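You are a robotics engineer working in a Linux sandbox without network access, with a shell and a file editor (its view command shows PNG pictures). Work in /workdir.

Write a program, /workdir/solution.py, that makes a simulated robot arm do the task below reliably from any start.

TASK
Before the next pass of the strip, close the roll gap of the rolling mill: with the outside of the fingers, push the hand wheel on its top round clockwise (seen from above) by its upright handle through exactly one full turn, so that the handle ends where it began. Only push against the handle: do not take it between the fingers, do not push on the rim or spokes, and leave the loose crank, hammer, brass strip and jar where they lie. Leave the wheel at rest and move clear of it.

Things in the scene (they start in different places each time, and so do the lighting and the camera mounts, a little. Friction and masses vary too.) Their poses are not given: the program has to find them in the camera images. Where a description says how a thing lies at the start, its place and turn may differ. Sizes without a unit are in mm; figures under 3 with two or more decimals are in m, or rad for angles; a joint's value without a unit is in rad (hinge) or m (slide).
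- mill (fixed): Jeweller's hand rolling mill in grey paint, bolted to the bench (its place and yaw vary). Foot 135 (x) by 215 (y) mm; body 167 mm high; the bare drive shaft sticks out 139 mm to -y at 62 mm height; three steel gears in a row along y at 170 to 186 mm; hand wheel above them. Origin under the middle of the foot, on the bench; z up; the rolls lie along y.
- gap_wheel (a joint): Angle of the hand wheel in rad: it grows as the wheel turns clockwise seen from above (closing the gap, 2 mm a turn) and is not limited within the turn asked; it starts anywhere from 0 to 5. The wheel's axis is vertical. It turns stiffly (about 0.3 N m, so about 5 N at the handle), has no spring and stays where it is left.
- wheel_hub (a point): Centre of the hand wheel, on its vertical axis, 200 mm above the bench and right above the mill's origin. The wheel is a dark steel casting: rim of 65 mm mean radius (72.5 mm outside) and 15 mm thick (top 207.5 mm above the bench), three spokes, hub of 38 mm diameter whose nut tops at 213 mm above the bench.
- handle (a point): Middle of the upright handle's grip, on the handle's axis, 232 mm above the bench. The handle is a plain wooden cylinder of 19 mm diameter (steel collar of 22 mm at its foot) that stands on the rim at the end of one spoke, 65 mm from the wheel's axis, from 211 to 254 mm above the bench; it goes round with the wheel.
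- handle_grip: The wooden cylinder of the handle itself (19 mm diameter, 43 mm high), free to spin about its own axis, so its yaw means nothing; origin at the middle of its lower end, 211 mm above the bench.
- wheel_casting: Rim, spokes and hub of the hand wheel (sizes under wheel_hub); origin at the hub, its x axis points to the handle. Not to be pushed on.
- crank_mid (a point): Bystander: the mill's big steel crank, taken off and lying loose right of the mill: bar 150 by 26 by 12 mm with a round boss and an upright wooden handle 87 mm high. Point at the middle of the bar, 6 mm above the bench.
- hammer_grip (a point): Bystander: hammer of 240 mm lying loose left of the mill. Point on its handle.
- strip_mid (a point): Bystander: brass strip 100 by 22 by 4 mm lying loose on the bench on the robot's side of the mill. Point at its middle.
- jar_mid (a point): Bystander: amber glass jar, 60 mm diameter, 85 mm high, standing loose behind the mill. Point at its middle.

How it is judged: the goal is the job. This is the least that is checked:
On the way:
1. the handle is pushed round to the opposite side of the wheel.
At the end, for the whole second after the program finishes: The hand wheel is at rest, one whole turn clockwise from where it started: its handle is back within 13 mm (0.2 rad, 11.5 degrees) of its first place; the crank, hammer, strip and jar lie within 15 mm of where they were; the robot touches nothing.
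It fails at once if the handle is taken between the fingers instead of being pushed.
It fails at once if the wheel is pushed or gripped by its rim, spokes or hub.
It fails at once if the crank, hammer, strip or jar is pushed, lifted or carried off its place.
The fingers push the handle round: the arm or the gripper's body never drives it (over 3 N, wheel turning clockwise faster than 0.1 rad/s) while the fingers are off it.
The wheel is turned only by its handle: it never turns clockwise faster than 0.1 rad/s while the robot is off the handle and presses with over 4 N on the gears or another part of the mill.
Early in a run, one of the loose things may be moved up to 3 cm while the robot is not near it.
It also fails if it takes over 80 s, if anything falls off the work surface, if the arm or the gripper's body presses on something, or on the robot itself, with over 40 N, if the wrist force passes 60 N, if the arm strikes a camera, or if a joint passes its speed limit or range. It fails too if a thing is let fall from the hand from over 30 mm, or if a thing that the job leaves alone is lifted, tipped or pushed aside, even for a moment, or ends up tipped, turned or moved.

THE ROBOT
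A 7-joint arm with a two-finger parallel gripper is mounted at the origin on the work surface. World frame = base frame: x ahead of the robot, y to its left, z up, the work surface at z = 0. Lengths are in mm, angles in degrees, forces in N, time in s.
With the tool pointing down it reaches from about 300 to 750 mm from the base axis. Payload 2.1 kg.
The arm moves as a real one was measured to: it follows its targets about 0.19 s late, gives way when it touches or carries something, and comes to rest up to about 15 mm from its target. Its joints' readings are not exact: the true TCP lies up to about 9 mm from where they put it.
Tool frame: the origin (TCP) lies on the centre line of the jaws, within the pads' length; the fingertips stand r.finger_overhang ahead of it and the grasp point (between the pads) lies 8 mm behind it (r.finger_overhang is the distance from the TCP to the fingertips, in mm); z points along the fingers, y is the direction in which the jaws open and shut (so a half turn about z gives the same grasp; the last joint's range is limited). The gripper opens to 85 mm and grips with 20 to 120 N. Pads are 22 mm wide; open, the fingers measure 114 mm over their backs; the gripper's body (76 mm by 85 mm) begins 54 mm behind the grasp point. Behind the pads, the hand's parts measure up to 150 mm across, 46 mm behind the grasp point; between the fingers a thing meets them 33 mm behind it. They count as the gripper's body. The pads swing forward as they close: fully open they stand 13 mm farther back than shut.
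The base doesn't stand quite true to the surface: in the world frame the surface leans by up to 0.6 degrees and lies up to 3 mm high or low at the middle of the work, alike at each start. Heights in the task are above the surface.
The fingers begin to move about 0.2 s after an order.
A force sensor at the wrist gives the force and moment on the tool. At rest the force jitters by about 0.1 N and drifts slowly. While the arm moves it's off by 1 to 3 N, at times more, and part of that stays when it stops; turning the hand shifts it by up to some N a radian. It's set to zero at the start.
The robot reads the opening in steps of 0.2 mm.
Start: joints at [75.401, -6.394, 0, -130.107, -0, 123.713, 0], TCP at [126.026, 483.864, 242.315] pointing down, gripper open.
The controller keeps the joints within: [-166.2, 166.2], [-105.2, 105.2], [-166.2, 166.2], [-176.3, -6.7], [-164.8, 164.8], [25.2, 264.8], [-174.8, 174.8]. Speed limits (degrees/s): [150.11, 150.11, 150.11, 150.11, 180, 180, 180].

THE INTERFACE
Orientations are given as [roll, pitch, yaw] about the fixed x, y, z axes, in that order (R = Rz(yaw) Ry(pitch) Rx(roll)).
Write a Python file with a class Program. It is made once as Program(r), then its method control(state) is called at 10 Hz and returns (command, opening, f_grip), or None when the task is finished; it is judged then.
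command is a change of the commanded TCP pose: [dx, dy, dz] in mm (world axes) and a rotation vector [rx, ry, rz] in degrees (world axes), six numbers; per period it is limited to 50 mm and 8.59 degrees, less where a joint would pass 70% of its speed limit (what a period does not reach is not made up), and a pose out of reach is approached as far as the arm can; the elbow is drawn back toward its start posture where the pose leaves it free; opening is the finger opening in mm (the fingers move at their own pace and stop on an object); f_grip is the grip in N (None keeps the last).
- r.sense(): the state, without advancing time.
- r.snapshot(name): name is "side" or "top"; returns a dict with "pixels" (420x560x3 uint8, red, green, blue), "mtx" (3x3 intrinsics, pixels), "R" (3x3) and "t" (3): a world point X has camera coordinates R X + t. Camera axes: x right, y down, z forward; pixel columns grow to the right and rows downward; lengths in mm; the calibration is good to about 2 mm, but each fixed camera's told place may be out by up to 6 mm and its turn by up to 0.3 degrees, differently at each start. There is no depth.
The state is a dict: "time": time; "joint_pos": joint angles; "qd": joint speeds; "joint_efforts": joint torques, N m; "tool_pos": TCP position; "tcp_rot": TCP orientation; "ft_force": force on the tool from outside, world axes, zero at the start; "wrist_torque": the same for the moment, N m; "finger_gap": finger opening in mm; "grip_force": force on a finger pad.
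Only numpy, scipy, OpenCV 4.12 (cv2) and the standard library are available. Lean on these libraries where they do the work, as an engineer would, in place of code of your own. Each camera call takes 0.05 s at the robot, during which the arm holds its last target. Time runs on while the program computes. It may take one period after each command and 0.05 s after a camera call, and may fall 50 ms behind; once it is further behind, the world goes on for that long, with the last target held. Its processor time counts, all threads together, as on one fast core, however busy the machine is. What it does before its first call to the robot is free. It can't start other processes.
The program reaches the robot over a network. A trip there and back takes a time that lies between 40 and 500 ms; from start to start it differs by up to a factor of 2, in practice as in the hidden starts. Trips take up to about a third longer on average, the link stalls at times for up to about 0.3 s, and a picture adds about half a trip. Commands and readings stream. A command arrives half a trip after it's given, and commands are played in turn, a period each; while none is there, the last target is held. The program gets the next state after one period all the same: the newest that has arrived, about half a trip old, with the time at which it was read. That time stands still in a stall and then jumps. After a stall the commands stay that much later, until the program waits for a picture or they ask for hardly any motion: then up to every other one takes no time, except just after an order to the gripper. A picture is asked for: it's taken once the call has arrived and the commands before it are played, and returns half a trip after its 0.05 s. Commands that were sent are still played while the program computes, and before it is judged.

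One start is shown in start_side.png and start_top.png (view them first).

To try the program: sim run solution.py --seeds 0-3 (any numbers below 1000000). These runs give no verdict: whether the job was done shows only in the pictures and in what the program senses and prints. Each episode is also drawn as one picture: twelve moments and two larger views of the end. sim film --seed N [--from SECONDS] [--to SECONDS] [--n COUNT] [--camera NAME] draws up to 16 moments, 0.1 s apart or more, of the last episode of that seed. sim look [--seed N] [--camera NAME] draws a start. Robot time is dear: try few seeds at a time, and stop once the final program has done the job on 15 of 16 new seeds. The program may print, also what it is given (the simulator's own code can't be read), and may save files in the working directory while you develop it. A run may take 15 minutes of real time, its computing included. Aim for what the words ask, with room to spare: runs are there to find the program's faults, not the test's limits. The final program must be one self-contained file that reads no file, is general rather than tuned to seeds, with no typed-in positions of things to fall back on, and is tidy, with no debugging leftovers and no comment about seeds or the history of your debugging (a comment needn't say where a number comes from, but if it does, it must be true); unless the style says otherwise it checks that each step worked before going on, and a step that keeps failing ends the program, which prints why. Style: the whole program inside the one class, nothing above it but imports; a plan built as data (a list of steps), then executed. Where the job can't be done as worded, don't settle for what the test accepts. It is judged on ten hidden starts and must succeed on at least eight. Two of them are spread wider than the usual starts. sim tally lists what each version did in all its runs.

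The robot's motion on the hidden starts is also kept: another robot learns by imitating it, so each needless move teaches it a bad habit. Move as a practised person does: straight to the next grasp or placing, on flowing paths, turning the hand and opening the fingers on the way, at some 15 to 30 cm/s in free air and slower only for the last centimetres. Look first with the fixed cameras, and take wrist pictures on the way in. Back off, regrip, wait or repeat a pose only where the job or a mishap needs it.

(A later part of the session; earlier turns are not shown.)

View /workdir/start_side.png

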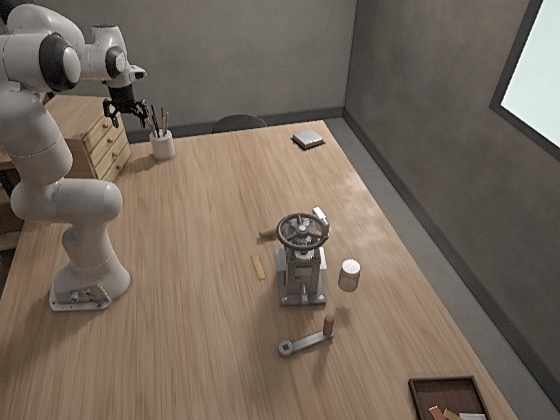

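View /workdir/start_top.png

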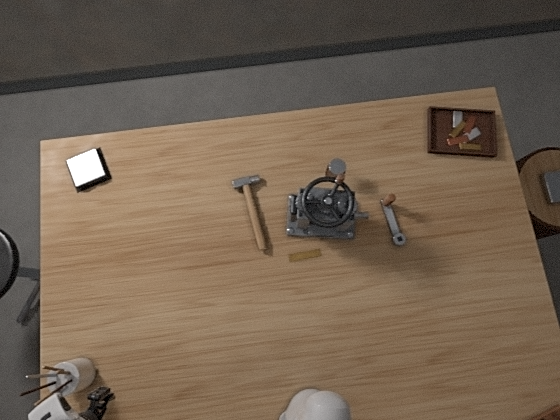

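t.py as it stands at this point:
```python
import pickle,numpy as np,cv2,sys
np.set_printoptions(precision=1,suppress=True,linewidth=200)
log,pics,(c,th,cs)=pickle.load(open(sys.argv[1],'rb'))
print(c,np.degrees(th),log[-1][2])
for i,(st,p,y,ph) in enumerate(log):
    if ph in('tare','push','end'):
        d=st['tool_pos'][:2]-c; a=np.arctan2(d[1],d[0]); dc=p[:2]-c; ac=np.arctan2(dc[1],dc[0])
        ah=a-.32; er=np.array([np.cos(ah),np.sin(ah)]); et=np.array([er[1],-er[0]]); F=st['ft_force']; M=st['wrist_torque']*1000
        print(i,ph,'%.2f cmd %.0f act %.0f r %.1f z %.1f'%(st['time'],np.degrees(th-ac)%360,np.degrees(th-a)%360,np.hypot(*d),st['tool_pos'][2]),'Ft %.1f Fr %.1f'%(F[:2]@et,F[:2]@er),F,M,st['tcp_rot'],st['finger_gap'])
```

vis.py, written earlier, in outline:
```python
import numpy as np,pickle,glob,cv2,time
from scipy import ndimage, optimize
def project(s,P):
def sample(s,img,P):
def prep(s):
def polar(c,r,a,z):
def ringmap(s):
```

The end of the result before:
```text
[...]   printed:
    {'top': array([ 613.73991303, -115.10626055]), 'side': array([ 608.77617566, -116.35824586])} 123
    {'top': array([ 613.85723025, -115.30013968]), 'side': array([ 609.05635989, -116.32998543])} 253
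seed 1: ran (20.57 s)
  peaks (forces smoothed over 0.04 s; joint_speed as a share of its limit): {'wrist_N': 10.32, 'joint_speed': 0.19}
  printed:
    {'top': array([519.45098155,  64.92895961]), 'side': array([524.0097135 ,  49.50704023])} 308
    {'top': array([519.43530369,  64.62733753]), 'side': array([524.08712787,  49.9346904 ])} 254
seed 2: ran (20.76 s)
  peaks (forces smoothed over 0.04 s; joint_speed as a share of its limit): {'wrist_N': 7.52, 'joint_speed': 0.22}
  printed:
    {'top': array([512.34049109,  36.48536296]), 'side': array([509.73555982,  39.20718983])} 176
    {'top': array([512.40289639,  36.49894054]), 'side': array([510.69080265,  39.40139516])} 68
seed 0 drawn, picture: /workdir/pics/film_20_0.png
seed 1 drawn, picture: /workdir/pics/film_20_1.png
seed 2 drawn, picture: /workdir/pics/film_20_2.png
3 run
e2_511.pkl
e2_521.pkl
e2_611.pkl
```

```bash
cd /workdir; python3 t.py data/e2_511.pkl
```

View /workdir/pics/film_20_2.png

```text
[511.   37.8] 176.0 86.0
40 tare 4.44 cmd 322 act 323 r 71.3 z 261.3 Ft -0.1 Fr -0.0 [ 0.1 -0.1 -0.2] [-19.4 -17.4  -0.8] [-179.2    0.7   85.5] 0.0
41 tare 4.54 cmd 322 act 323 r 71.6 z 252.3 Ft 0.1 Fr 0.7 [-0.7 -0.1 -0.2] [-20.7 -12.9  -1.6] [-179.1    0.7   85.5] 0.0
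42 tare 4.63 cmd 322 act 323 r 71.8 z 246.4 Ft -0.1 Fr 0.2 [-0.1 -0.1  0.2] [-16.9 -20.4   0.4] [-179.1    0.8   85.5] 0.0
43 tare 4.73 cmd 322 act 323 r 71.9 z 242.9 Ft -0.3 Fr -0.4 [ 0.5 -0.2  0.2] [-18.3 -14.1   3.6] [-179.     0.8   85.5] 0.0
44 tare 4.85 cmd 322 act 323 r 71.8 z 242.2 Ft 0.0 Fr -0.3 [ 0.3  0.1 -0.2] [-13.9  -9.2   8. ] [-179.     0.8   85.5] 0.0
45 tare 4.95 cmd 322 act 323 r 71.7 z 242.8 Ft -0.0 Fr 0.0 [-0.  -0.  -0.1] [-20.9 -21.3  -1.2] [-179.1    0.7   85.5] 0.0
46 tare 5.05 cmd 322 act 323 r 71.7 z 243.3 Ft 0.0 Fr 0.1 [-0.1 -0.  -0. ] [-20.2 -20.1  -0.5] [-179.1    0.7   85.5] 0.0
47 tare 5.15 cmd 322 act 323 r 71.7 z 243.7 Ft -0.2 Fr 0.1 [-0.1 -0.2 -0.1] [-17.  -16.    6.4] [-179.2    0.7   85.5] 0.0
48 tare 5.25 cmd 322 act 323 r 71.7 z 244.0 Ft -0.0 Fr -0.1 [0.1 0.  0.1] [-22.3 -20.4  -6.2] [-179.2    0.7   85.5] 0.0
49 tare 5.35 cmd 322 act 323 r 71.8 z 244.2 Ft -0.0 Fr -0.0 [ 0.  -0.   0.1] [-18.9 -14.8   3.2] [-179.2    0.7   85.5] 0.0
50 push 5.45 cmd 327 act 323 r 71.8 z 244.2 Ft -0.1 Fr -0.0 [ 0.1 -0.1  0. ] [-19.3  -6.9  -2.3] [-179.2    0.7   85.5] 0.0
51 push 5.98 cmd 332 act 323 r 72.0 z 243.9 Ft -0.0 Fr 0.1 [-0.1 -0.1  0.2] [-24.7 -12.9   6.9] [-179.1    0.7   85.5] 0.0
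52 push 6.10 cmd 336 act 323 r 72.0 z 243.9 Ft -0.1 Fr 0.0 [ 0.  -0.1  0.2] [-28.6 -12.6 -13.7] [-179.1    0.7   85.5] 0.0
53 push 6.18 cmd 341 act 323 r 71.7 z 243.7 Ft -0.1 Fr 0.0 [ 0.  -0.1  0.2] [-48.9 -25.4   2.5] [-179.1    0.7   85.6] 0.0
54 push 6.30 cmd 346 act 326 r 70.8 z 242.8 Ft -0.6 Fr -0.6 [ 0.7 -0.5 -0.1] [-42.1 -19.1  -8.8] [-179.     0.7   85.9] 0.0
55 push 6.40 cmd 351 act 331 r 69.7 z 241.6 Ft -0.4 Fr 0.4 [-0.4 -0.5 -0.4] [-24.  -21.7  -1.8] [-178.8    0.7   86.3] 0.0
56 push 6.50 cmd 355 act 335 r 68.7 z 241.0 Ft -3.7 Fr 0.3 [-0.1 -3.7  0.4] [-985.9   29.4   50.3] [-178.8    0.7   86.6] 0.0
57 push 6.60 cmd 0 act 336 r 68.7 z 241.0 Ft -5.2 Fr 0.3 [-0.1 -5.2  0.6] [-1204.1   -25.4    47.4] [-178.8    0.9   86.6] -0.0
58 push 6.70 cmd 5 act 337 r 68.7 z 241.1 Ft -5.2 Fr -0.3 [ 0.3 -5.2  0.9] [-1336.7     8.3    55.5] [-178.8    1.    86.6] -0.0
59 push 6.79 cmd 10 act 340 r 68.3 z 241.1 Ft -4.9 Fr -0.8 [ 0.6 -5.   0.8] [-1347.6   -14.5    48.9] [-178.8    1.2   86.6] -0.0
60 push 6.90 cmd 14 act 344 r 67.5 z 241.2 Ft -5.5 Fr -0.6 [-0.  -5.5  1.2] [-1370.8   -11.6    35.5] [-178.9    1.3   86.6] -0.0
61 push 6.99 cmd 19 act 349 r 67.2 z 241.2 Ft -5.8 Fr -1.3 [ 0.2 -5.9  0.4] [-1364.3   -11.7    40.5] [-178.9    1.3   86.6] 0.0
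62 push 7.10 cmd 24 act 354 r 67.3 z 241.2 Ft -5.1 Fr -1.7 [ 0.2 -5.3 -0. ] [-1414.    -36.9    16.5] [-178.9    1.3   86.6] 0.0
63 push 7.20 cmd 29 act 358 r 67.8 z 241.3 Ft -5.4 Fr -2.2 [ 0.2 -5.8 -1. ] [-1458.6    11.1     4.9] [-178.9    1.3   86.6] 0.0
64 push 7.30 cmd 33 act 2 r 68.8 z 241.2 Ft -5.2 Fr -1.2 [-1.1 -5.2  0.3] [-1285.6   372.1    12.8] [-178.9    1.3   86.6] -0.0
65 push 7.39 cmd 38 act 7 r 70.2 z 241.1 Ft -5.1 Fr 0.9 [-3.3 -4.   0.2] [-1006.    719.9    25.2] [-178.9    1.2   86.6] -0.0
66 push 7.50 cmd 43 act 11 r 71.8 z 241.0 Ft -4.7 Fr -1.9 [-1.1 -5.  -0.1] [-1307.4   312.5   -31.4] [-178.9    1.2   86.6] -0.0
67 push 7.60 cmd 48 act 15 r 72.0 z 241.0 Ft -5.3 Fr -1.4 [-2.1 -5.1  0.9] [-1225.3   580.8   -23.3] [-178.9    1.2   86.5] -0.0
68 push 7.70 cmd 52 act 18 r 71.9 z 240.9 Ft -5.1 Fr -0.3 [-3.1 -4.1  0.4] [-1068.6   776.1   -12.8] [-178.9    1.2   86.5] -0.0
69 push 7.79 cmd 57 act 22 r 71.8 z 240.8 Ft -5.3 Fr 0.8 [-4.3 -3.2  1. ] [-885.3  940.1  -12.5] [-178.9    1.1   86.5] -0.0
70 push 7.90 cmd 62 act 27 r 71.7 z 240.7 Ft -6.1 Fr 1.2 [-5.5 -3.   1.2] [-557.7 1141.     0.9] [-178.9    1.    86.5] -0.0
71 push 7.99 cmd 67 act 32 r 72.2 z 240.6 Ft -5.0 Fr 3.1 [-5.8 -0.4  1.3] [-224.5 1285.8   20.1] [-178.9    0.9   86.6] -0.0
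72 push 8.10 cmd 71 act 38 r 73.2 z 240.4 Ft -4.4 Fr 2.2 [-4.9 -0.2  2.4] [ -26.8 1381.8    3. ] [-178.8    0.7   86.7] -0.0
73 push 8.20 cmd 76 act 43 r 73.5 z 240.3 Ft -5.1 Fr 2.1 [-5.5 -0.3  1.4] [  -1.5 1380.2  -15.4] [-178.8    0.7   86.7] -0.0
74 push 8.30 cmd 81 act 48 r 72.7 z 240.2 Ft -5.1 Fr 2.3 [-5.6  0.4  1.2] [  -2.2 1357.7  -11.4] [-178.9    0.6   86.7] -0.0
75 push 8.40 cmd 86 act 52 r 71.4 z 240.2 Ft -4.6 Fr 1.7 [-4.9  0.4  1. ] [  74.6 1342.3  -11.2] [-178.9    0.6   86.7] -0.0
76 push 8.50 cmd 90 act 57 r 70.0 z 240.1 Ft -5.0 Fr 0.5 [-5.  -0.4  0.8] [  66.2 1313.3  -17.4] [-179.     0.5   86.7] -0.0
77 push 8.60 cmd 95 act 62 r 68.6 z 240.0 Ft -4.6 Fr 0.6 [-4.6  0.1  0.2] [  36.  1285.6  -21.5] [-179.1    0.5   86.7] -0.0
78 push 8.70 cmd 100 act 67 r 67.5 z 240.0 Ft -4.7 Fr -0.1 [-4.7 -0.2  0.9] [ -19.7 1277.5  -18.4] [-179.2    0.5   86.7] -0.0
79 push 8.80 cmd 105 act 72 r 67.0 z 239.9 Ft -4.9 Fr -0.2 [-4.9  0.2  1.4] [  77.9 1287.   -26.1] [-179.3    0.5   86.6] -0.0
80 push 8.90 cmd 109 act 77 r 67.2 z 239.7 Ft -4.9 Fr 0.8 [-4.7  1.6  0.9] [ 330.  1203.6  -11.3] [-179.4    0.5   86.6] -0.0
81 push 8.99 cmd 114 act 82 r 68.1 z 239.5 Ft -5.5 Fr 0.9 [-5.1  2.3  0.6] [ 645.9 1078.8  -13.8] [-179.5    0.4   86.5] -0.0
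82 push 9.10 cmd 119 act 88 r 70.2 z 239.4 Ft -4.3 Fr 3.3 [-2.9  4.6 -1.1] [1301.7  656.8   28.9] [-179.6    0.1   86.4] -0.0
83 push 9.19 cmd 124 act 93 r 72.1 z 239.3 Ft -4.9 Fr 2.4 [-3.4  4.2 -0.5] [1028.8 1069.2  -36. ] [-179.7    0.1   86.3] -0.0
84 push 9.30 cmd 128 act 98 r 74.5 z 239.3 Ft -2.9 Fr 3.3 [-0.9  4.3 -1.5] [1118.4  300.5   -5.4] [-179.8   -0.    86.3] -0.0
85 push 9.40 cmd 133 act 103 r 75.7 z 239.3 Ft -4.0 Fr 5.4 [-0.2  6.7 -1.1] [1668.    56.4  -20.1] [-180.    -0.1   86. ] -0.0
86 push 9.50 cmd 138 act 108 r 77.4 z 239.2 Ft -3.9 Fr 4.5 [-0.1  6.  -1.3] [1695.1    6.1  -53.8] [179.8  -0.2  85.9] 0.0
87 push 9.59 cmd 143 act 113 r 77.9 z 239.2 Ft -1.1 Fr 1.7 [ 0.4  2.  -0.8] [495.7 -99.7  -2.5] [179.7  -0.2  85.8] -0.0
88 push 9.62 cmd 147 act 114 r 77.4 z 239.2 Ft -0.7 Fr 0.4 [-0.2  0.8 -0.5] [78.4 -0.2  8.8] [179.6  -0.2  85.8] 0.0
89 push 9.80 cmd 152 act 126 r 74.4 z 238.8 Ft 0.6 Fr 0.2 [ 0.5 -0.4 -0.3] [-15.9  16.1   3.2] [179.4  -0.4  85.5] 0.0
90 push 9.90 cmd 157 act 133 r 70.6 z 238.7 Ft 0.9 Fr -0.2 [ 0.2 -0.9  0. ] [-88.2  10.4  -3.5] [179.3  -0.3  85.3] 0.0
91 push 9.99 cmd 162 act 138 r 68.8 z 239.0 Ft -0.1 Fr -0.3 [-0.4  0.   0.6] [-79.7  18.   -1. ] [179.3  -0.3  85.2] 0.0
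92 push 10.09 cmd 167 act 142 r 68.2 z 239.6 Ft 0.4 Fr 0.2 [ 0.3 -0.3  0.4] [-46.7  23.6   8.2] [179.2  -0.3  85.2] 0.0
93 push 10.19 cmd 171 act 145 r 68.1 z 240.0 Ft 0.2 Fr -0.5 [-0.5 -0.4  0. ] [-28.6  31.2   8.1] [179.2  -0.3  85.3] 0.0
94 push 10.30 cmd 176 act 150 r 68.0 z 240.1 Ft 0.3 Fr 0.4 [ 0.5 -0.2 -0.4] [-26.7  19.7   8.7] [179.2  -0.3  85.3] 0.0
95 push 10.40 cmd 181 act 155 r 67.9 z 240.0 Ft -0.1 Fr -0.4 [-0.4  0.1 -0.1] [-36.1  23.6   4.7] [179.2  -0.2  85.3] 0.0
96 push 10.49 cmd 186 act 160 r 67.8 z 239.8 Ft -0.1 Fr -0.2 [-0.2  0.1 -0. ] [-39.9  22.7  -1.5] [179.2  -0.2  85.3] 0.0
97 push 10.60 cmd 190 act 165 r 67.7 z 239.6 Ft -0.2 Fr 0.1 [ 0.1  0.2 -0.1] [-39.8  31.3   0.2] [179.2  -0.1  85.3] 0.0
98 push 10.69 cmd 195 act 170 r 67.7 z 239.5 Ft -1.1 Fr 0.5 [0.7 0.9 0. ] [-36.3  25.8   9. ] [179.2  -0.1  85.3] 0.0
99 push 10.78 cmd 200 act 174 r 67.7 z 239.5 Ft 0.2 Fr 0.0 [-0.  -0.2  0.2] [-41.6  13.6   0.5] [179.2  -0.1  85.3] 0.0
100 push 10.90 cmd 205 act 180 r 68.1 z 239.4 Ft 0.1 Fr 0.0 [-0.  -0.1  0.8] [-48.9  16.9   1.1] [179.2  -0.1  85.3] 0.0
101 push 11.00 cmd 209 act 185 r 68.9 z 239.4 Ft -0.0 Fr 0.1 [ 0.1 -0.  -0. ] [-39.6  15.1   1.1] [179.3  -0.   85.3] 0.0
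102 push 11.10 cmd 214 act 189 r 70.0 z 239.3 Ft 0.3 Fr -0.7 [-0.8  0.1  0.1] [-44.7  17.8   2.6] [179.3  -0.   85.3] 0.0
103 push 11.20 cmd 219 act 193 r 71.3 z 239.3 Ft -0.3 Fr 0.0 [0.2 0.2 0.5] [-39.2  17.   11.2] [179.3  -0.   85.3] 0.0
104 push 11.30 cmd 224 act 197 r 72.9 z 239.1 Ft 0.1 Fr -0.3 [-0.3  0.1  0.4] [-42.8  19.3  -1.3] [179.4   0.   85.3] 0.0
105 push 11.39 cmd 228 act 201 r 74.2 z 238.4 Ft 0.6 Fr 0.3 [-0.2 -0.7 -0. ] [-41.8  -1.   -0.7] [179.5   0.   85.3] 0.0
106 push 11.50 cmd 233 act 205 r 75.0 z 237.0 Ft -0.1 Fr -0.1 [-0.   0.1 -0.3] [-34.1  -2.8  12. ] [179.7   0.1  85.3] 0.0
107 push 11.59 cmd 238 act 209 r 75.0 z 236.2 Ft -0.6 Fr 0.3 [ 0.6  0.1 -0.4] [-45.5   7.    7.4] [179.8   0.1  85.3] 0.0
108 push 11.69 cmd 243 act 213 r 74.5 z 235.9 Ft -0.0 Fr -0.0 [ 0.   0.  -0.5] [-45.3  -7.1   4.9] [180.    0.   85.3] 0.0
109 push 11.79 cmd 247 act 217 r 73.7 z 236.2 Ft 0.1 Fr 0.1 [ 0.  -0.2  0.6] [-47.   -0.8  -3.9] [-179.9    0.    85.3] 0.0
110 push 11.90 cmd 252 act 222 r 72.6 z 236.8 Ft 0.1 Fr 0.2 [-0.  -0.2  0.6] [-41.9  -2.3   5.8] [-179.8   -0.    85.2] 0.0
111 push 11.99 cmd 257 act 227 r 71.5 z 237.2 Ft 0.1 Fr 0.1 [-0.1 -0.2  0.6] [-45.8  -9.   -1.3] [-179.6   -0.1   85.2] 0.0
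112 push 12.08 cmd 262 act 231 r 70.4 z 237.5 Ft -0.5 Fr -0.4 [ 0.3  0.6 -0. ] [-50.4 -10.    5.3] [-179.5   -0.1   85.2] 0.0
113 push 12.20 cmd 266 act 237 r 69.1 z 237.7 Ft -0.5 Fr 0.8 [ 0.6 -0.7  0.3] [-55.9 -15.6  -4.4] [-179.3   -0.2   85.2] 0.0
114 push 12.30 cmd 271 act 242 r 68.0 z 237.9 Ft -0.3 Fr 0.4 [ 0.4 -0.3  0.2] [-49.5  -6.5  -0.5] [-179.2   -0.3   85.2] 0.0
115 push 12.38 cmd 276 act 246 r 67.2 z 238.0 Ft -0.0 Fr -0.2 [-0.   0.2  0.3] [-53.4 -12.2  -3. ] [-179.1   -0.3   85.2] 0.0
116 push 12.50 cmd 281 act 252 r 66.3 z 238.2 Ft -0.5 Fr 1.0 [ 0.4 -1.  -0.1] [-54.3 -10.6  -3.2] [-178.9   -0.4   85.1] 0.0
117 push 12.59 cmd 285 act 257 r 65.6 z 238.3 Ft -0.1 Fr 0.6 [ 0.  -0.7 -0.4] [-50.2 -11.2   7. ] [-178.8   -0.5   85.1] 0.0
118 push 12.70 cmd 290 act 263 r 65.0 z 238.5 Ft -0.5 Fr 0.6 [ 0.3 -0.7  0.7] [-59.1 -21.9  -8.1] [-178.6   -0.5   85.1] 0.0
119 push 12.80 cmd 295 act 268 r 64.7 z 238.7 Ft -0.1 Fr -0.6 [0.3 0.5 0.4] [-58.2 -25.2  -1.9] [-178.5   -0.6   85.1] 0.0
120 push 12.90 cmd 300 act 274 r 64.7 z 238.9 Ft 0.3 Fr -0.1 [-0.2  0.2 -0.1] [-59.4 -18.2   3.9] [-178.4   -0.7   85.1] 0.0
121 push 13.00 cmd 304 act 279 r 64.7 z 239.0 Ft -0.2 Fr 0.3 [ 0.  -0.4 -0.1] [-63.4 -30.9  13.5] [-178.4   -0.8   85.1] 0.0
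122 push 13.10 cmd 309 act 284 r 64.5 z 239.0 Ft -0.3 Fr -0.5 [ 0.6  0.2 -0. ] [-62.2 -25.6   6.8] [-178.4   -0.8   85.3] 0.0
123 push 13.20 cmd 314 act 289 r 64.2 z 239.1 Ft -0.7 Fr 0.1 [ 0.5 -0.5 -0.2] [-48.9 -17.7  -1.3] [-178.4   -0.8   85.5] 0.0
124 push 13.30 cmd 319 act 295 r 64.1 z 239.1 Ft 0.7 Fr -0.3 [-0.3  0.7  0.2] [-56.9 -22.3  -8.1] [-178.4   -0.9   85.8] 0.0
125 push 13.40 cmd 323 act 300 r 64.3 z 239.2 Ft -0.4 Fr -0.2 [ 0.3 -0.2 -0.2] [-61.  -23.3   3.9] [-178.3   -0.9   86.1] 0.0
126 push 13.50 cmd 328 act 305 r 64.7 z 239.2 Ft -0.4 Fr -0.2 [ 0.3 -0.2 -0. ] [-59.6 -26.6   3.5] [-178.3   -0.8   86.3] 0.0
127 push 13.60 cmd 333 act 310 r 65.1 z 239.3 Ft -0.6 Fr 0.8 [-0.4 -0.9 -0.1] [-72.3 -30.9  -4.7] [-178.3   -0.8   86.4] 0.0
128 push 13.68 cmd 338 act 314 r 65.4 z 239.4 Ft -0.6 Fr -0.2 [ 0.5 -0.4 -0. ] [-57.8 -18.6  -6.3] [-178.3   -0.7   86.4] 0.0
129 push 13.80 cmd 342 act 319 r 66.1 z 239.5 Ft -0.5 Fr 0.2 [-0.1 -0.5  0.2] [-52.1 -23.8  -2.8] [-178.4   -0.6   86.4] 0.0
130 end 13.90 cmd 342 act 324 r 66.7 z 239.6 Ft -0.0 Fr -0.2 [0.2 0.  0.6] [-47.3 -22.5   4.5] [-178.4   -0.5   86.4] 0.0
131 end 13.99 cmd 342 act 328 r 67.2 z 239.6 Ft -0.3 Fr 0.3 [-0.3 -0.3  0.1] [-52.  -26.1   3.6] [-178.4   -0.4   86.4] 0.0
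132 end 14.09 cmd 342 act 332 r 67.6 z 239.7 Ft -0.5 Fr -0.7 [ 0.8 -0.4  0.1] [-51.4 -14.1   2.3] [-178.4   -0.3   86.4] 0.0
133 end 14.20 cmd 342 act 336 r 67.9 z 239.7 Ft -0.3 Fr 0.2 [-0.2 -0.3  0.2] [-19.5 -24.9  -1.9] [-178.4   -0.1   86.4] 0.0
134 end 14.28 cmd 342 act 339 r 68.0 z 239.8 Ft 0.4 Fr 0.0 [-0.   0.4 -0.2] [ 5.2 -6.9 -6.7] [-178.5   -0.1   86.5] 0.0
135 end 14.40 cmd 342 act 341 r 68.2 z 239.9 Ft -0.1 Fr -0.1 [ 0.1 -0.1 -0.1] [-18.5 -26.3   3.7] [-178.5   -0.    86.5] 0.0
136 end 14.50 cmd 342 act 341 r 68.3 z 239.9 Ft -0.2 Fr -0.0 [ 0.  -0.2  0.1] [-27.1 -33.5  -4. ] [-178.5   -0.    86.5] 0.0
137 end 14.60 cmd 342 act 341 r 68.4 z 239.8 Ft -0.2 Fr -0.1 [ 0.1 -0.2  0.1] [-51.8 -28.8   2.2] [-178.5   -0.    86.5] 0.0
138 end 14.70 cmd 342 act 341 r 68.4 z 239.8 Ft 0.0 Fr -0.1 [0.1 0.  0.1] [-23.9 -15.5  -2.3] [-178.5   -0.    86.5] 0.0
139 end 14.79 cmd 342 act 341 r 68.4 z 239.8 Ft -0.2 Fr -0.0 [ 0.  -0.2  0.1] [-43.1 -25.6  -2.8] [-178.5   -0.    86.5] 0.0
140 end 14.90 cmd 342 act 341 r 68.3 z 239.8 Ft 0.0 Fr -0.1 [0.1 0.  0.1] [-23.2 -20.8   0.1] [-178.5   -0.    86.5] 0.0
141 end 15.00 cmd 342 act 341 r 68.4 z 239.8 Ft 0.0 Fr -0.1 [0.1 0.  0. ] [-36.4 -29.3  -1.4] [-178.5   -0.    86.5] 0.0
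142 end 15.10 cmd 342 act 341 r 68.3 z 239.8 Ft 0.0 Fr 0.0 [-0.   0.   0.1] [-29.3 -28.3  -4. ] [-178.5   -0.    86.5] 0.0
143 end 15.18 cmd 342 act 341 r 68.4 z 239.8 Ft 0.1 Fr -0.1 [0.1 0.  0. ] [-44.2 -28.3  -1.1] [-178.5   -0.    86.5] 0.0
144 end 15.30 cmd 342 act 341 r 68.3 z 239.8 Ft 0.0 Fr -0.1 [ 0.1 -0.   0.1] [-25.8 -28.5   5.6] [-178.5   -0.    86.5] 0.0
```

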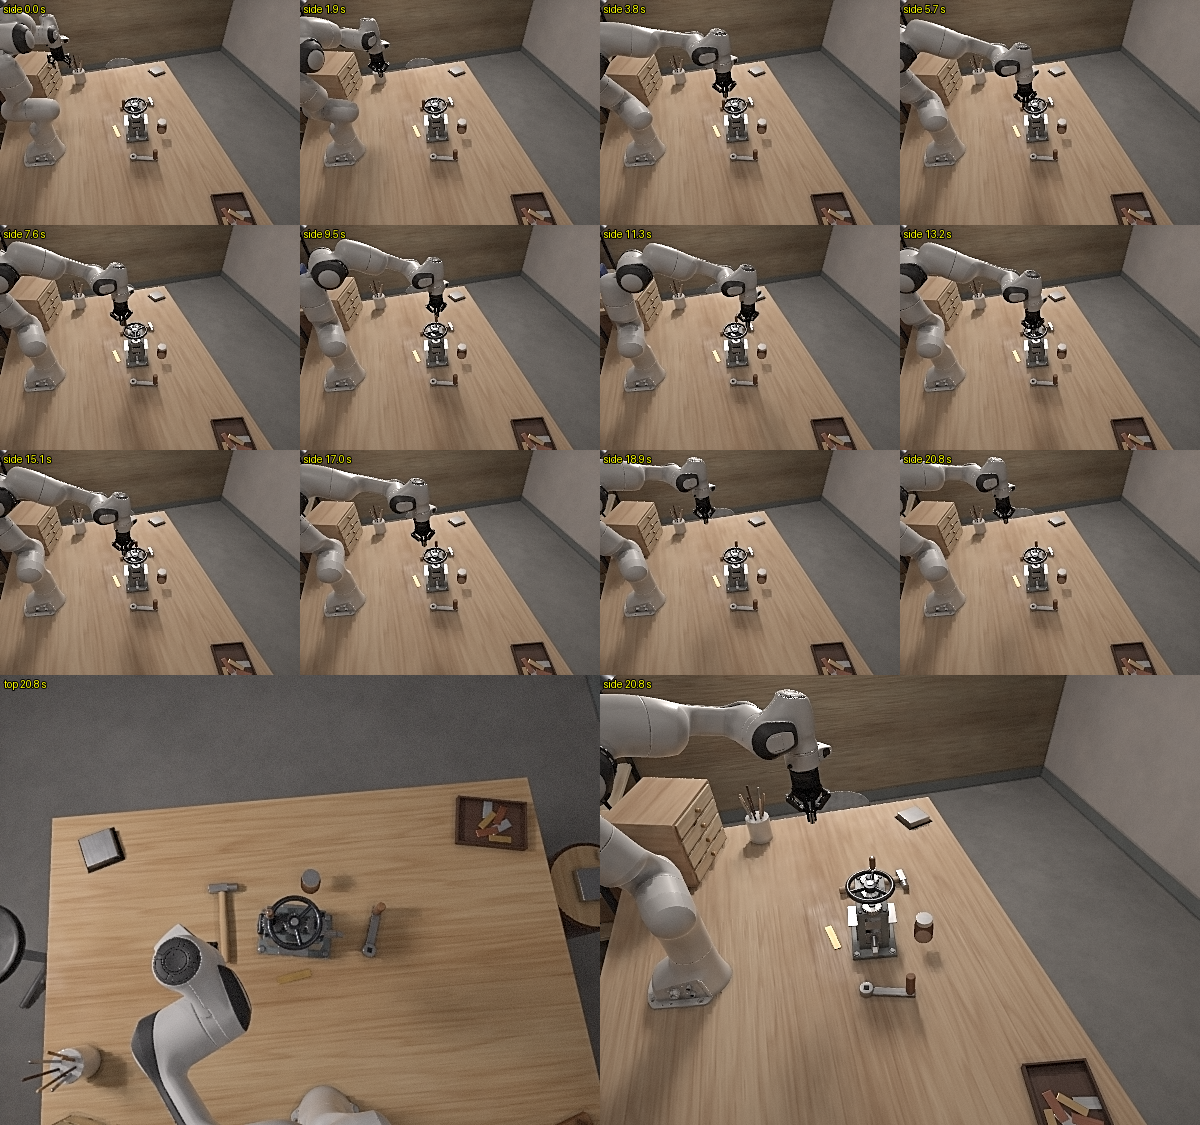

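```bash
cd /workdir; cat > t7.py <<'E'
import pickle,numpy as np,cv2,sys,glob
from vis import project,polar
from scipy.spatial.transform import Rotation as Ro
np.set_printoptions(precision=1,suppress=True,linewidth=200)
T=[]
for f in sorted(glob.glob('data/e2_*')):
    log,pics,(c,th,cs)=pickle.load(open(f,'rb'))
    print(f,c,np.degrees(th),log[-1][2])
    Rs=lambda st:Ro.from_euler('xyz',st['tcp_rot'],degrees=True).as_matrix()
    M0=np.mean([Rs(st).T@st['wrist_torque'] for st,p,y,ph in log if ph=='tare'],0)
    FF=[];MM=[]
    for i,(st,p,y,ph) in enumerate(log):
        R=Rs(st); M=(R.T@st['wrist_torque']-M0)*1000; F=R.T@st['ft_force']
        if ph in('push','end') and np.hypot(*M[:2])>300:
            FF.append(F);MM.append(M)
            Fm=np.array([M[1],-M[0]])/250; n=-Fm/np.linalg.norm(Fm); off=-M[2]/np.linalg.norm(Fm)
            d=st['tool_pos'][:2]-c; a=np.arctan2(d[1],d[0]); nw=(R@np.r_[n,0])[:2]
            ah=a-.32; er=np.array([np.cos(ah),np.sin(ah)]); et=np.array([er[1],-er[0]])
            if f!='data/e2_511.pkl' or 1: print(i,'act %.0f r %.1f z %.1f'%(np.degrees(th-a)%360,np.hypot(*d),st['tool_pos'][2]),'|F| %.1f Ft %.1f ntool %.0f nrel %.0f off %.1f Fz %.1f'%(np.linalg.norm(Fm),np.linalg.norm(Fm)*nw@et,np.degrees(np.arctan2(n[1],n[0])),np.degrees(np.arctan2(nw@er,nw@et)),off,st['ft_force'][2]))
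    FF=np.array(FF);MM=np.array(MM); m=np.c_[MM[:,1],-MM[:,0]]; print('lever',(m*m).sum()/(m*FF[:,:2]).sum())
    row=[]
    for d in pics[1:]:
        s=d['side'];st=d['st']; tip=st['tool_pos']+Rs(st)[:,2]*11
        u=project(s,st['tool_pos'][None])[0]; k=6
        im=cv2.warpAffine(s['pixels'],np.array([[k,0,300-k*u[0]],[0,k,300-k*u[1]]]),(600,500),flags=cv2.INTER_CUBIC)
        im=(255*(im/255)**.6).astype('u1')
        for z in(0,37):
          box=[tip+Rs(st)@[a*11,b*(8 if z==0 else 14.5),-z] for a,b in((1,1),(1,-1),(-1,-1),(-1,1))]
          cv2.polylines(im,[((project(s,np.array(box))-u)*k+300).round().astype('i4')],True,(0,255,0))
        cv2.polylines(im,[((project(s,polar(c,65.,np.linspace(0,6.28,60),200.))-u)*k+300).round().astype('i4')],True,(255,0,0))
        row.append(im)
    T.append(np.hstack(row))
cv2.imwrite('m.png',np.vstack(T)[...,::-1])
E
python3 t7.py
```

View /workdir/m.png

```text
data/e2_511.pkl [511.   37.8] 176.0 86.0
56 act 335 r 68.7 z 241.0 |F| 3.9 Ft 3.9 ntool -1 nrel -6 off 7.2 Fz 0.4
57 act 336 r 68.7 z 241.0 |F| 4.7 Ft 4.7 ntool -4 nrel -2 off 4.2 Fz 0.6
58 act 337 r 68.7 z 241.1 |F| 5.3 Ft 5.3 ntool -2 nrel -2 off 4.9 Fz 0.9
59 act 340 r 68.3 z 241.1 |F| 5.3 Ft 5.3 ntool -3 nrel 2 off 3.6 Fz 0.8
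60 act 344 r 67.5 z 241.2 |F| 5.4 Ft 5.4 ntool -3 nrel 6 off 1.0 Fz 1.2
61 act 349 r 67.2 z 241.2 |F| 5.4 Ft 5.3 ntool -3 nrel 11 off 2.0 Fz 0.4
62 act 354 r 67.3 z 241.2 |F| 5.6 Ft 5.3 ntool -4 nrel 17 off -2.6 Fz -0.0
63 act 358 r 67.8 z 241.3 |F| 5.8 Ft 5.4 ntool -2 nrel 19 off -4.5 Fz -1.0
64 act 2 r 68.8 z 241.2 |F| 5.3 Ft 5.3 ntool 14 nrel 8 off -1.2 Fz 0.3
65 act 7 r 70.2 z 241.1 |F| 4.9 Ft 4.9 ntool 33 nrel -8 off 3.5 Fz 0.2
66 act 11 r 71.8 z 241.0 |F| 5.3 Ft 5.0 ntool 11 nrel 19 off -9.9 Fz -0.1
67 act 15 r 72.0 z 241.0 |F| 5.4 Ft 5.3 ntool 23 nrel 10 off -6.7 Fz 0.9
68 act 18 r 71.9 z 240.9 |F| 5.3 Ft 5.3 ntool 34 nrel 3 off -3.8 Fz 0.4
69 act 22 r 71.8 z 240.8 |F| 5.2 Ft 5.2 ntool 44 nrel -3 off -2.7 Fz 1.0
70 act 27 r 71.7 z 240.7 |F| 5.1 Ft 4.9 ntool 62 nrel -15 off 1.5 Fz 1.2
71 act 32 r 72.2 z 240.6 |F| 5.3 Ft 4.7 ntool 78 nrel -26 off 6.3 Fz 1.3
72 act 38 r 73.2 z 240.4 |F| 5.6 Ft 4.9 ntool 86 nrel -29 off 3.1 Fz 2.4
73 act 43 r 73.5 z 240.3 |F| 5.6 Ft 5.0 ntool 87 nrel -25 off -0.3 Fz 1.4
74 act 48 r 72.7 z 240.2 |F| 5.5 Ft 5.1 ntool 87 nrel -21 off 0.2 Fz 1.2
75 act 52 r 71.4 z 240.2 |F| 5.5 Ft 5.1 ntool 91 nrel -19 off 0.3 Fz 1.0
76 act 57 r 70.0 z 240.1 |F| 5.3 Ft 5.2 ntool 90 nrel -14 off -1.1 Fz 0.8
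77 act 62 r 68.6 z 240.0 |F| 5.2 Ft 5.2 ntool 89 nrel -8 off -2.1 Fz 0.2
78 act 67 r 67.5 z 240.0 |F| 5.2 Ft 5.2 ntool 87 nrel -1 off -1.7 Fz 0.9
79 act 72 r 67.0 z 239.9 |F| 5.2 Ft 5.2 ntool 91 nrel 0 off -2.9 Fz 1.4
80 act 77 r 67.2 z 239.7 |F| 5.1 Ft 5.0 ntool 103 nrel -6 off 0.1 Fz 0.9
81 act 82 r 68.1 z 239.5 |F| 5.1 Ft 4.9 ntool 118 nrel -17 off -0.4 Fz 0.6
82 act 88 r 70.2 z 239.4 |F| 5.9 Ft 4.4 ntool 149 nrel -43 off 6.7 Fz -1.1
83 act 93 r 72.1 z 239.3 |F| 6.0 Ft 5.7 ntool 130 nrel -19 off -4.9 Fz -0.5
84 act 98 r 74.5 z 239.3 |F| 4.7 Ft 3.4 ntool 161 nrel -44 off -0.6 Fz -1.5
85 act 103 r 75.7 z 239.3 |F| 6.8 Ft 4.1 ntool 174 nrel -52 off -3.1 Fz -1.1
86 act 108 r 77.4 z 239.2 |F| 6.9 Ft 4.5 ntool 175 nrel -49 off -8.7 Fz -1.3
87 act 113 r 77.9 z 239.2 |F| 2.1 Ft 1.2 ntool -175 nrel -54 off -2.8 Fz -0.8
lever 254.7921989488205
data/e2_521.pkl [521.7  57.2] 308.0 38.0
59 act 347 r 72.4 z 238.0 |F| 5.4 Ft 5.3 ntool 174 nrel 11 off -1.6 Fz -2.8
60 act 348 r 72.7 z 238.0 |F| 5.5 Ft 5.5 ntool -179 nrel 4 off -0.1 Fz -2.5
61 act 349 r 71.7 z 238.1 |F| 5.2 Ft 5.2 ntool -177 nrel 3 off 1.5 Fz -0.9
62 act 352 r 70.5 z 238.1 |F| 5.3 Ft 5.3 ntool -177 nrel 6 off 0.2 Fz -1.2
63 act 355 r 69.4 z 238.2 |F| 5.3 Ft 5.3 ntool -177 nrel 9 off -0.9 Fz -1.0
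64 act 0 r 68.2 z 238.2 |F| 5.4 Ft 5.2 ntool -177 nrel 14 off 0.3 Fz -2.3
65 act 4 r 67.0 z 238.2 |F| 5.5 Ft 5.2 ntool -176 nrel 18 off -0.5 Fz -1.6
66 act 9 r 65.6 z 238.2 |F| 5.6 Ft 5.2 ntool -176 nrel 23 off -1.8 Fz -1.8
67 act 13 r 64.0 z 238.2 |F| 5.8 Ft 5.2 ntool -176 nrel 27 off 0.2 Fz -1.4
68 act 17 r 62.5 z 238.3 |F| 6.1 Ft 5.2 ntool -175 nrel 30 off 0.1 Fz -2.1
69 act 23 r 60.3 z 238.3 |F| 6.5 Ft 5.2 ntool -176 nrel 36 off -1.1 Fz -1.7
70 act 28 r 58.5 z 238.3 |F| 6.9 Ft 5.2 ntool -176 nrel 41 off 0.3 Fz -1.3
71 act 33 r 56.5 z 238.3 |F| 7.4 Ft 5.1 ntool -176 nrel 46 off 0.3 Fz -1.9
72 act 37 r 54.5 z 238.4 |F| 7.9 Ft 5.0 ntool -176 nrel 51 off 1.0 Fz -1.9
73 act 42 r 52.5 z 238.4 |F| 8.7 Ft 4.6 ntool -177 nrel 58 off 1.5 Fz -2.5
74 act 49 r 49.4 z 238.4 |F| 6.8 Ft 0.3 ntool 160 nrel 87 off -0.6 Fz -2.2
75 act 56 r 49.1 z 238.3 |F| 13.0 Ft 0.8 ntool 169 nrel 87 off 7.0 Fz -4.5
lever 276.09628486629373
data/e2_611.pkl [ 611.3 -115.7] 123.00000000000001 33.000000000000014
58 act 340 r 75.5 z 242.1 |F| 7.0 Ft 5.8 ntool 34 nrel -34 off 5.3 Fz 2.3
59 act 342 r 76.7 z 242.0 |F| 6.2 Ft 4.9 ntool 40 nrel -38 off 1.7 Fz 2.7
60 act 345 r 76.6 z 241.9 |F| 5.2 Ft 5.1 ntool 12 nrel -8 off -6.0 Fz 2.1
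61 act 348 r 75.0 z 241.9 |F| 6.1 Ft 5.6 ntool 28 nrel -22 off -0.7 Fz 2.4
62 act 352 r 73.7 z 241.8 |F| 5.4 Ft 5.4 ntool 12 nrel -2 off -6.2 Fz 1.1
63 act 356 r 71.8 z 241.7 |F| 5.4 Ft 5.4 ntool 15 nrel -0 off -6.1 Fz 1.8
64 act 1 r 70.0 z 241.7 |F| 5.4 Ft 5.3 ntool 10 nrel 10 off -6.2 Fz 1.9
65 act 5 r 68.3 z 241.7 |F| 5.5 Ft 5.4 ntool 10 nrel 14 off -8.3 Fz 1.5
66 act 9 r 66.4 z 241.6 |F| 5.7 Ft 5.4 ntool 11 nrel 18 off -7.9 Fz 1.3
67 act 14 r 65.0 z 241.6 |F| 5.8 Ft 5.4 ntool 12 nrel 21 off -5.1 Fz 1.4
68 act 18 r 63.9 z 241.6 |F| 5.9 Ft 5.4 ntool 12 nrel 25 off -5.6 Fz 1.3
69 act 23 r 62.8 z 241.6 |F| 5.9 Ft 5.4 ntool 18 nrel 24 off -6.4 Fz 2.2
70 act 28 r 62.6 z 241.6 |F| 5.7 Ft 5.3 ntool 27 nrel 20 off -3.3 Fz 1.4
71 act 33 r 63.5 z 241.5 |F| 5.3 Ft 5.2 ntool 42 nrel 10 off -0.8 Fz 1.4
72 act 38 r 66.2 z 241.5 |F| 4.9 Ft 4.8 ntool 68 nrel -10 off 2.7 Fz 1.0
73 act 44 r 70.7 z 241.2 |F| 5.5 Ft 5.2 ntool 83 nrel -20 off 1.4 Fz 1.2
74 act 49 r 73.5 z 241.1 |F| 5.7 Ft 5.5 ntool 85 nrel -17 off -3.3 Fz 1.4
75 act 53 r 74.4 z 241.1 |F| 5.7 Ft 5.5 ntool 88 nrel -15 off -5.0 Fz 1.0
76 act 58 r 73.9 z 241.1 |F| 5.8 Ft 5.5 ntool 94 nrel -17 off -3.6 Fz 0.3
77 act 62 r 73.4 z 241.1 |F| 5.7 Ft 5.5 ntool 96 nrel -15 off -4.7 Fz 1.5
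78 act 68 r 72.5 z 241.0 |F| 5.5 Ft 5.4 ntool 97 nrel -11 off -4.0 Fz -0.2
79 act 72 r 71.9 z 241.0 |F| 5.4 Ft 5.4 ntool 99 nrel -9 off -3.7 Fz 0.8
80 act 77 r 71.1 z 240.9 |F| 5.3 Ft 5.3 ntool 102 nrel -7 off -2.7 Fz 1.0
81 act 82 r 70.5 z 240.9 |F| 5.3 Ft 5.2 ntool 107 nrel -7 off -3.8 Fz 0.6
82 act 87 r 70.3 z 240.8 |F| 5.3 Ft 5.2 ntool 114 nrel -9 off -2.0 Fz -0.3
83 act 93 r 70.7 z 240.7 |F| 5.5 Ft 5.3 ntool 126 nrel -15 off 0.6 Fz -0.0
84 act 97 r 71.7 z 240.7 |F| 6.0 Ft 5.3 ntool 142 nrel -27 off 2.1 Fz 0.0
85 act 99 r 72.2 z 240.6 |F| 6.4 Ft 5.4 ntool 150 nrel -33 off 4.9 Fz -0.0
86 act 106 r 73.1 z 240.7 |F| 5.6 Ft 5.5 ntool 132 nrel -8 off -5.9 Fz 0.3
87 act 111 r 71.7 z 240.7 |F| 5.5 Ft 5.4 ntool 135 nrel -6 off -3.4 Fz -0.5
88 act 116 r 70.7 z 240.7 |F| 5.3 Ft 5.3 ntool 133 nrel 1 off -5.1 Fz -0.1
89 act 120 r 69.6 z 240.7 |F| 5.2 Ft 5.2 ntool 131 nrel 7 off -4.2 Fz -0.2
90 act 125 r 68.6 z 240.7 |F| 5.2 Ft 5.1 ntool 129 nrel 14 off -8.1 Fz -0.4
91 act 130 r 67.9 z 240.7 |F| 5.3 Ft 5.1 ntool 132 nrel 16 off -6.4 Fz 0.2
92 act 135 r 67.8 z 240.6 |F| 5.3 Ft 4.9 ntool 131 nrel 22 off -5.7 Fz 0.5
93 act 138 r 68.0 z 240.6 |F| 5.2 Ft 5.0 ntool 139 nrel 18 off -5.9 Fz 1.0
94 act 143 r 68.7 z 240.6 |F| 5.1 Ft 5.0 ntool 151 nrel 11 off -3.1 Fz 0.7
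95 act 149 r 69.9 z 240.6 |F| 5.0 Ft 5.0 ntool 164 nrel 2 off -0.9 Fz 0.3
96 act 153 r 71.4 z 240.6 |F| 5.1 Ft 5.1 ntool 175 nrel -5 off 0.1 Fz -0.5
97 act 158 r 73.5 z 240.5 |F| 5.0 Ft 5.0 ntool 176 nrel 0 off -5.3 Fz 1.9
98 act 162 r 75.0 z 240.5 |F| 5.0 Ft 5.0 ntool 178 nrel 2 off -5.9 Fz 1.1
99 act 166 r 75.0 z 240.5 |F| 5.2 Ft 5.2 ntool -178 nrel 1 off -7.8 Fz 0.8
100 act 170 r 74.2 z 240.5 |F| 5.1 Ft 5.1 ntool -177 nrel 5 off -7.3 Fz 0.8
101 act 174 r 73.2 z 240.5 |F| 5.1 Ft 5.1 ntool -177 nrel 9 off -7.2 Fz 0.3
102 act 179 r 72.1 z 240.5 |F| 5.1 Ft 5.0 ntool -176 nrel 12 off -7.3 Fz -0.4
103 act 183 r 70.9 z 240.5 |F| 5.2 Ft 5.0 ntool -176 nrel 16 off -6.7 Fz 0.5
104 act 187 r 69.5 z 240.5 |F| 5.3 Ft 5.0 ntool -176 nrel 20 off -5.1 Fz -0.5
105 act 191 r 67.9 z 240.5 |F| 5.4 Ft 4.9 ntool -175 nrel 24 off -5.8 Fz -0.3
106 act 195 r 66.3 z 240.5 |F| 5.5 Ft 4.9 ntool -175 nrel 28 off -5.9 Fz 0.4
107 act 200 r 64.5 z 240.6 |F| 5.8 Ft 4.9 ntool -175 nrel 32 off -3.0 Fz 0.5
108 act 205 r 62.4 z 240.6 |F| 6.0 Ft 4.7 ntool -176 nrel 38 off -4.0 Fz 0.3
109 act 209 r 60.1 z 240.6 |F| 6.4 Ft 4.7 ntool -176 nrel 43 off -2.7 Fz 0.5
110 act 214 r 57.8 z 240.6 |F| 6.6 Ft 4.5 ntool -176 nrel 48 off -1.6 Fz -0.5
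111 act 219 r 55.7 z 240.6 |F| 7.1 Ft 4.3 ntool -176 nrel 52 off 0.9 Fz -0.2
112 act 225 r 52.9 z 240.6 |F| 8.2 Ft 2.5 ntool 170 nrel 72 off -0.5 Fz 0.5
113 act 233 r 51.5 z 240.2 |F| 11.6 Ft 1.1 ntool 167 nrel 84 off 5.5 Fz 1.1
lever 264.13436785032576
```

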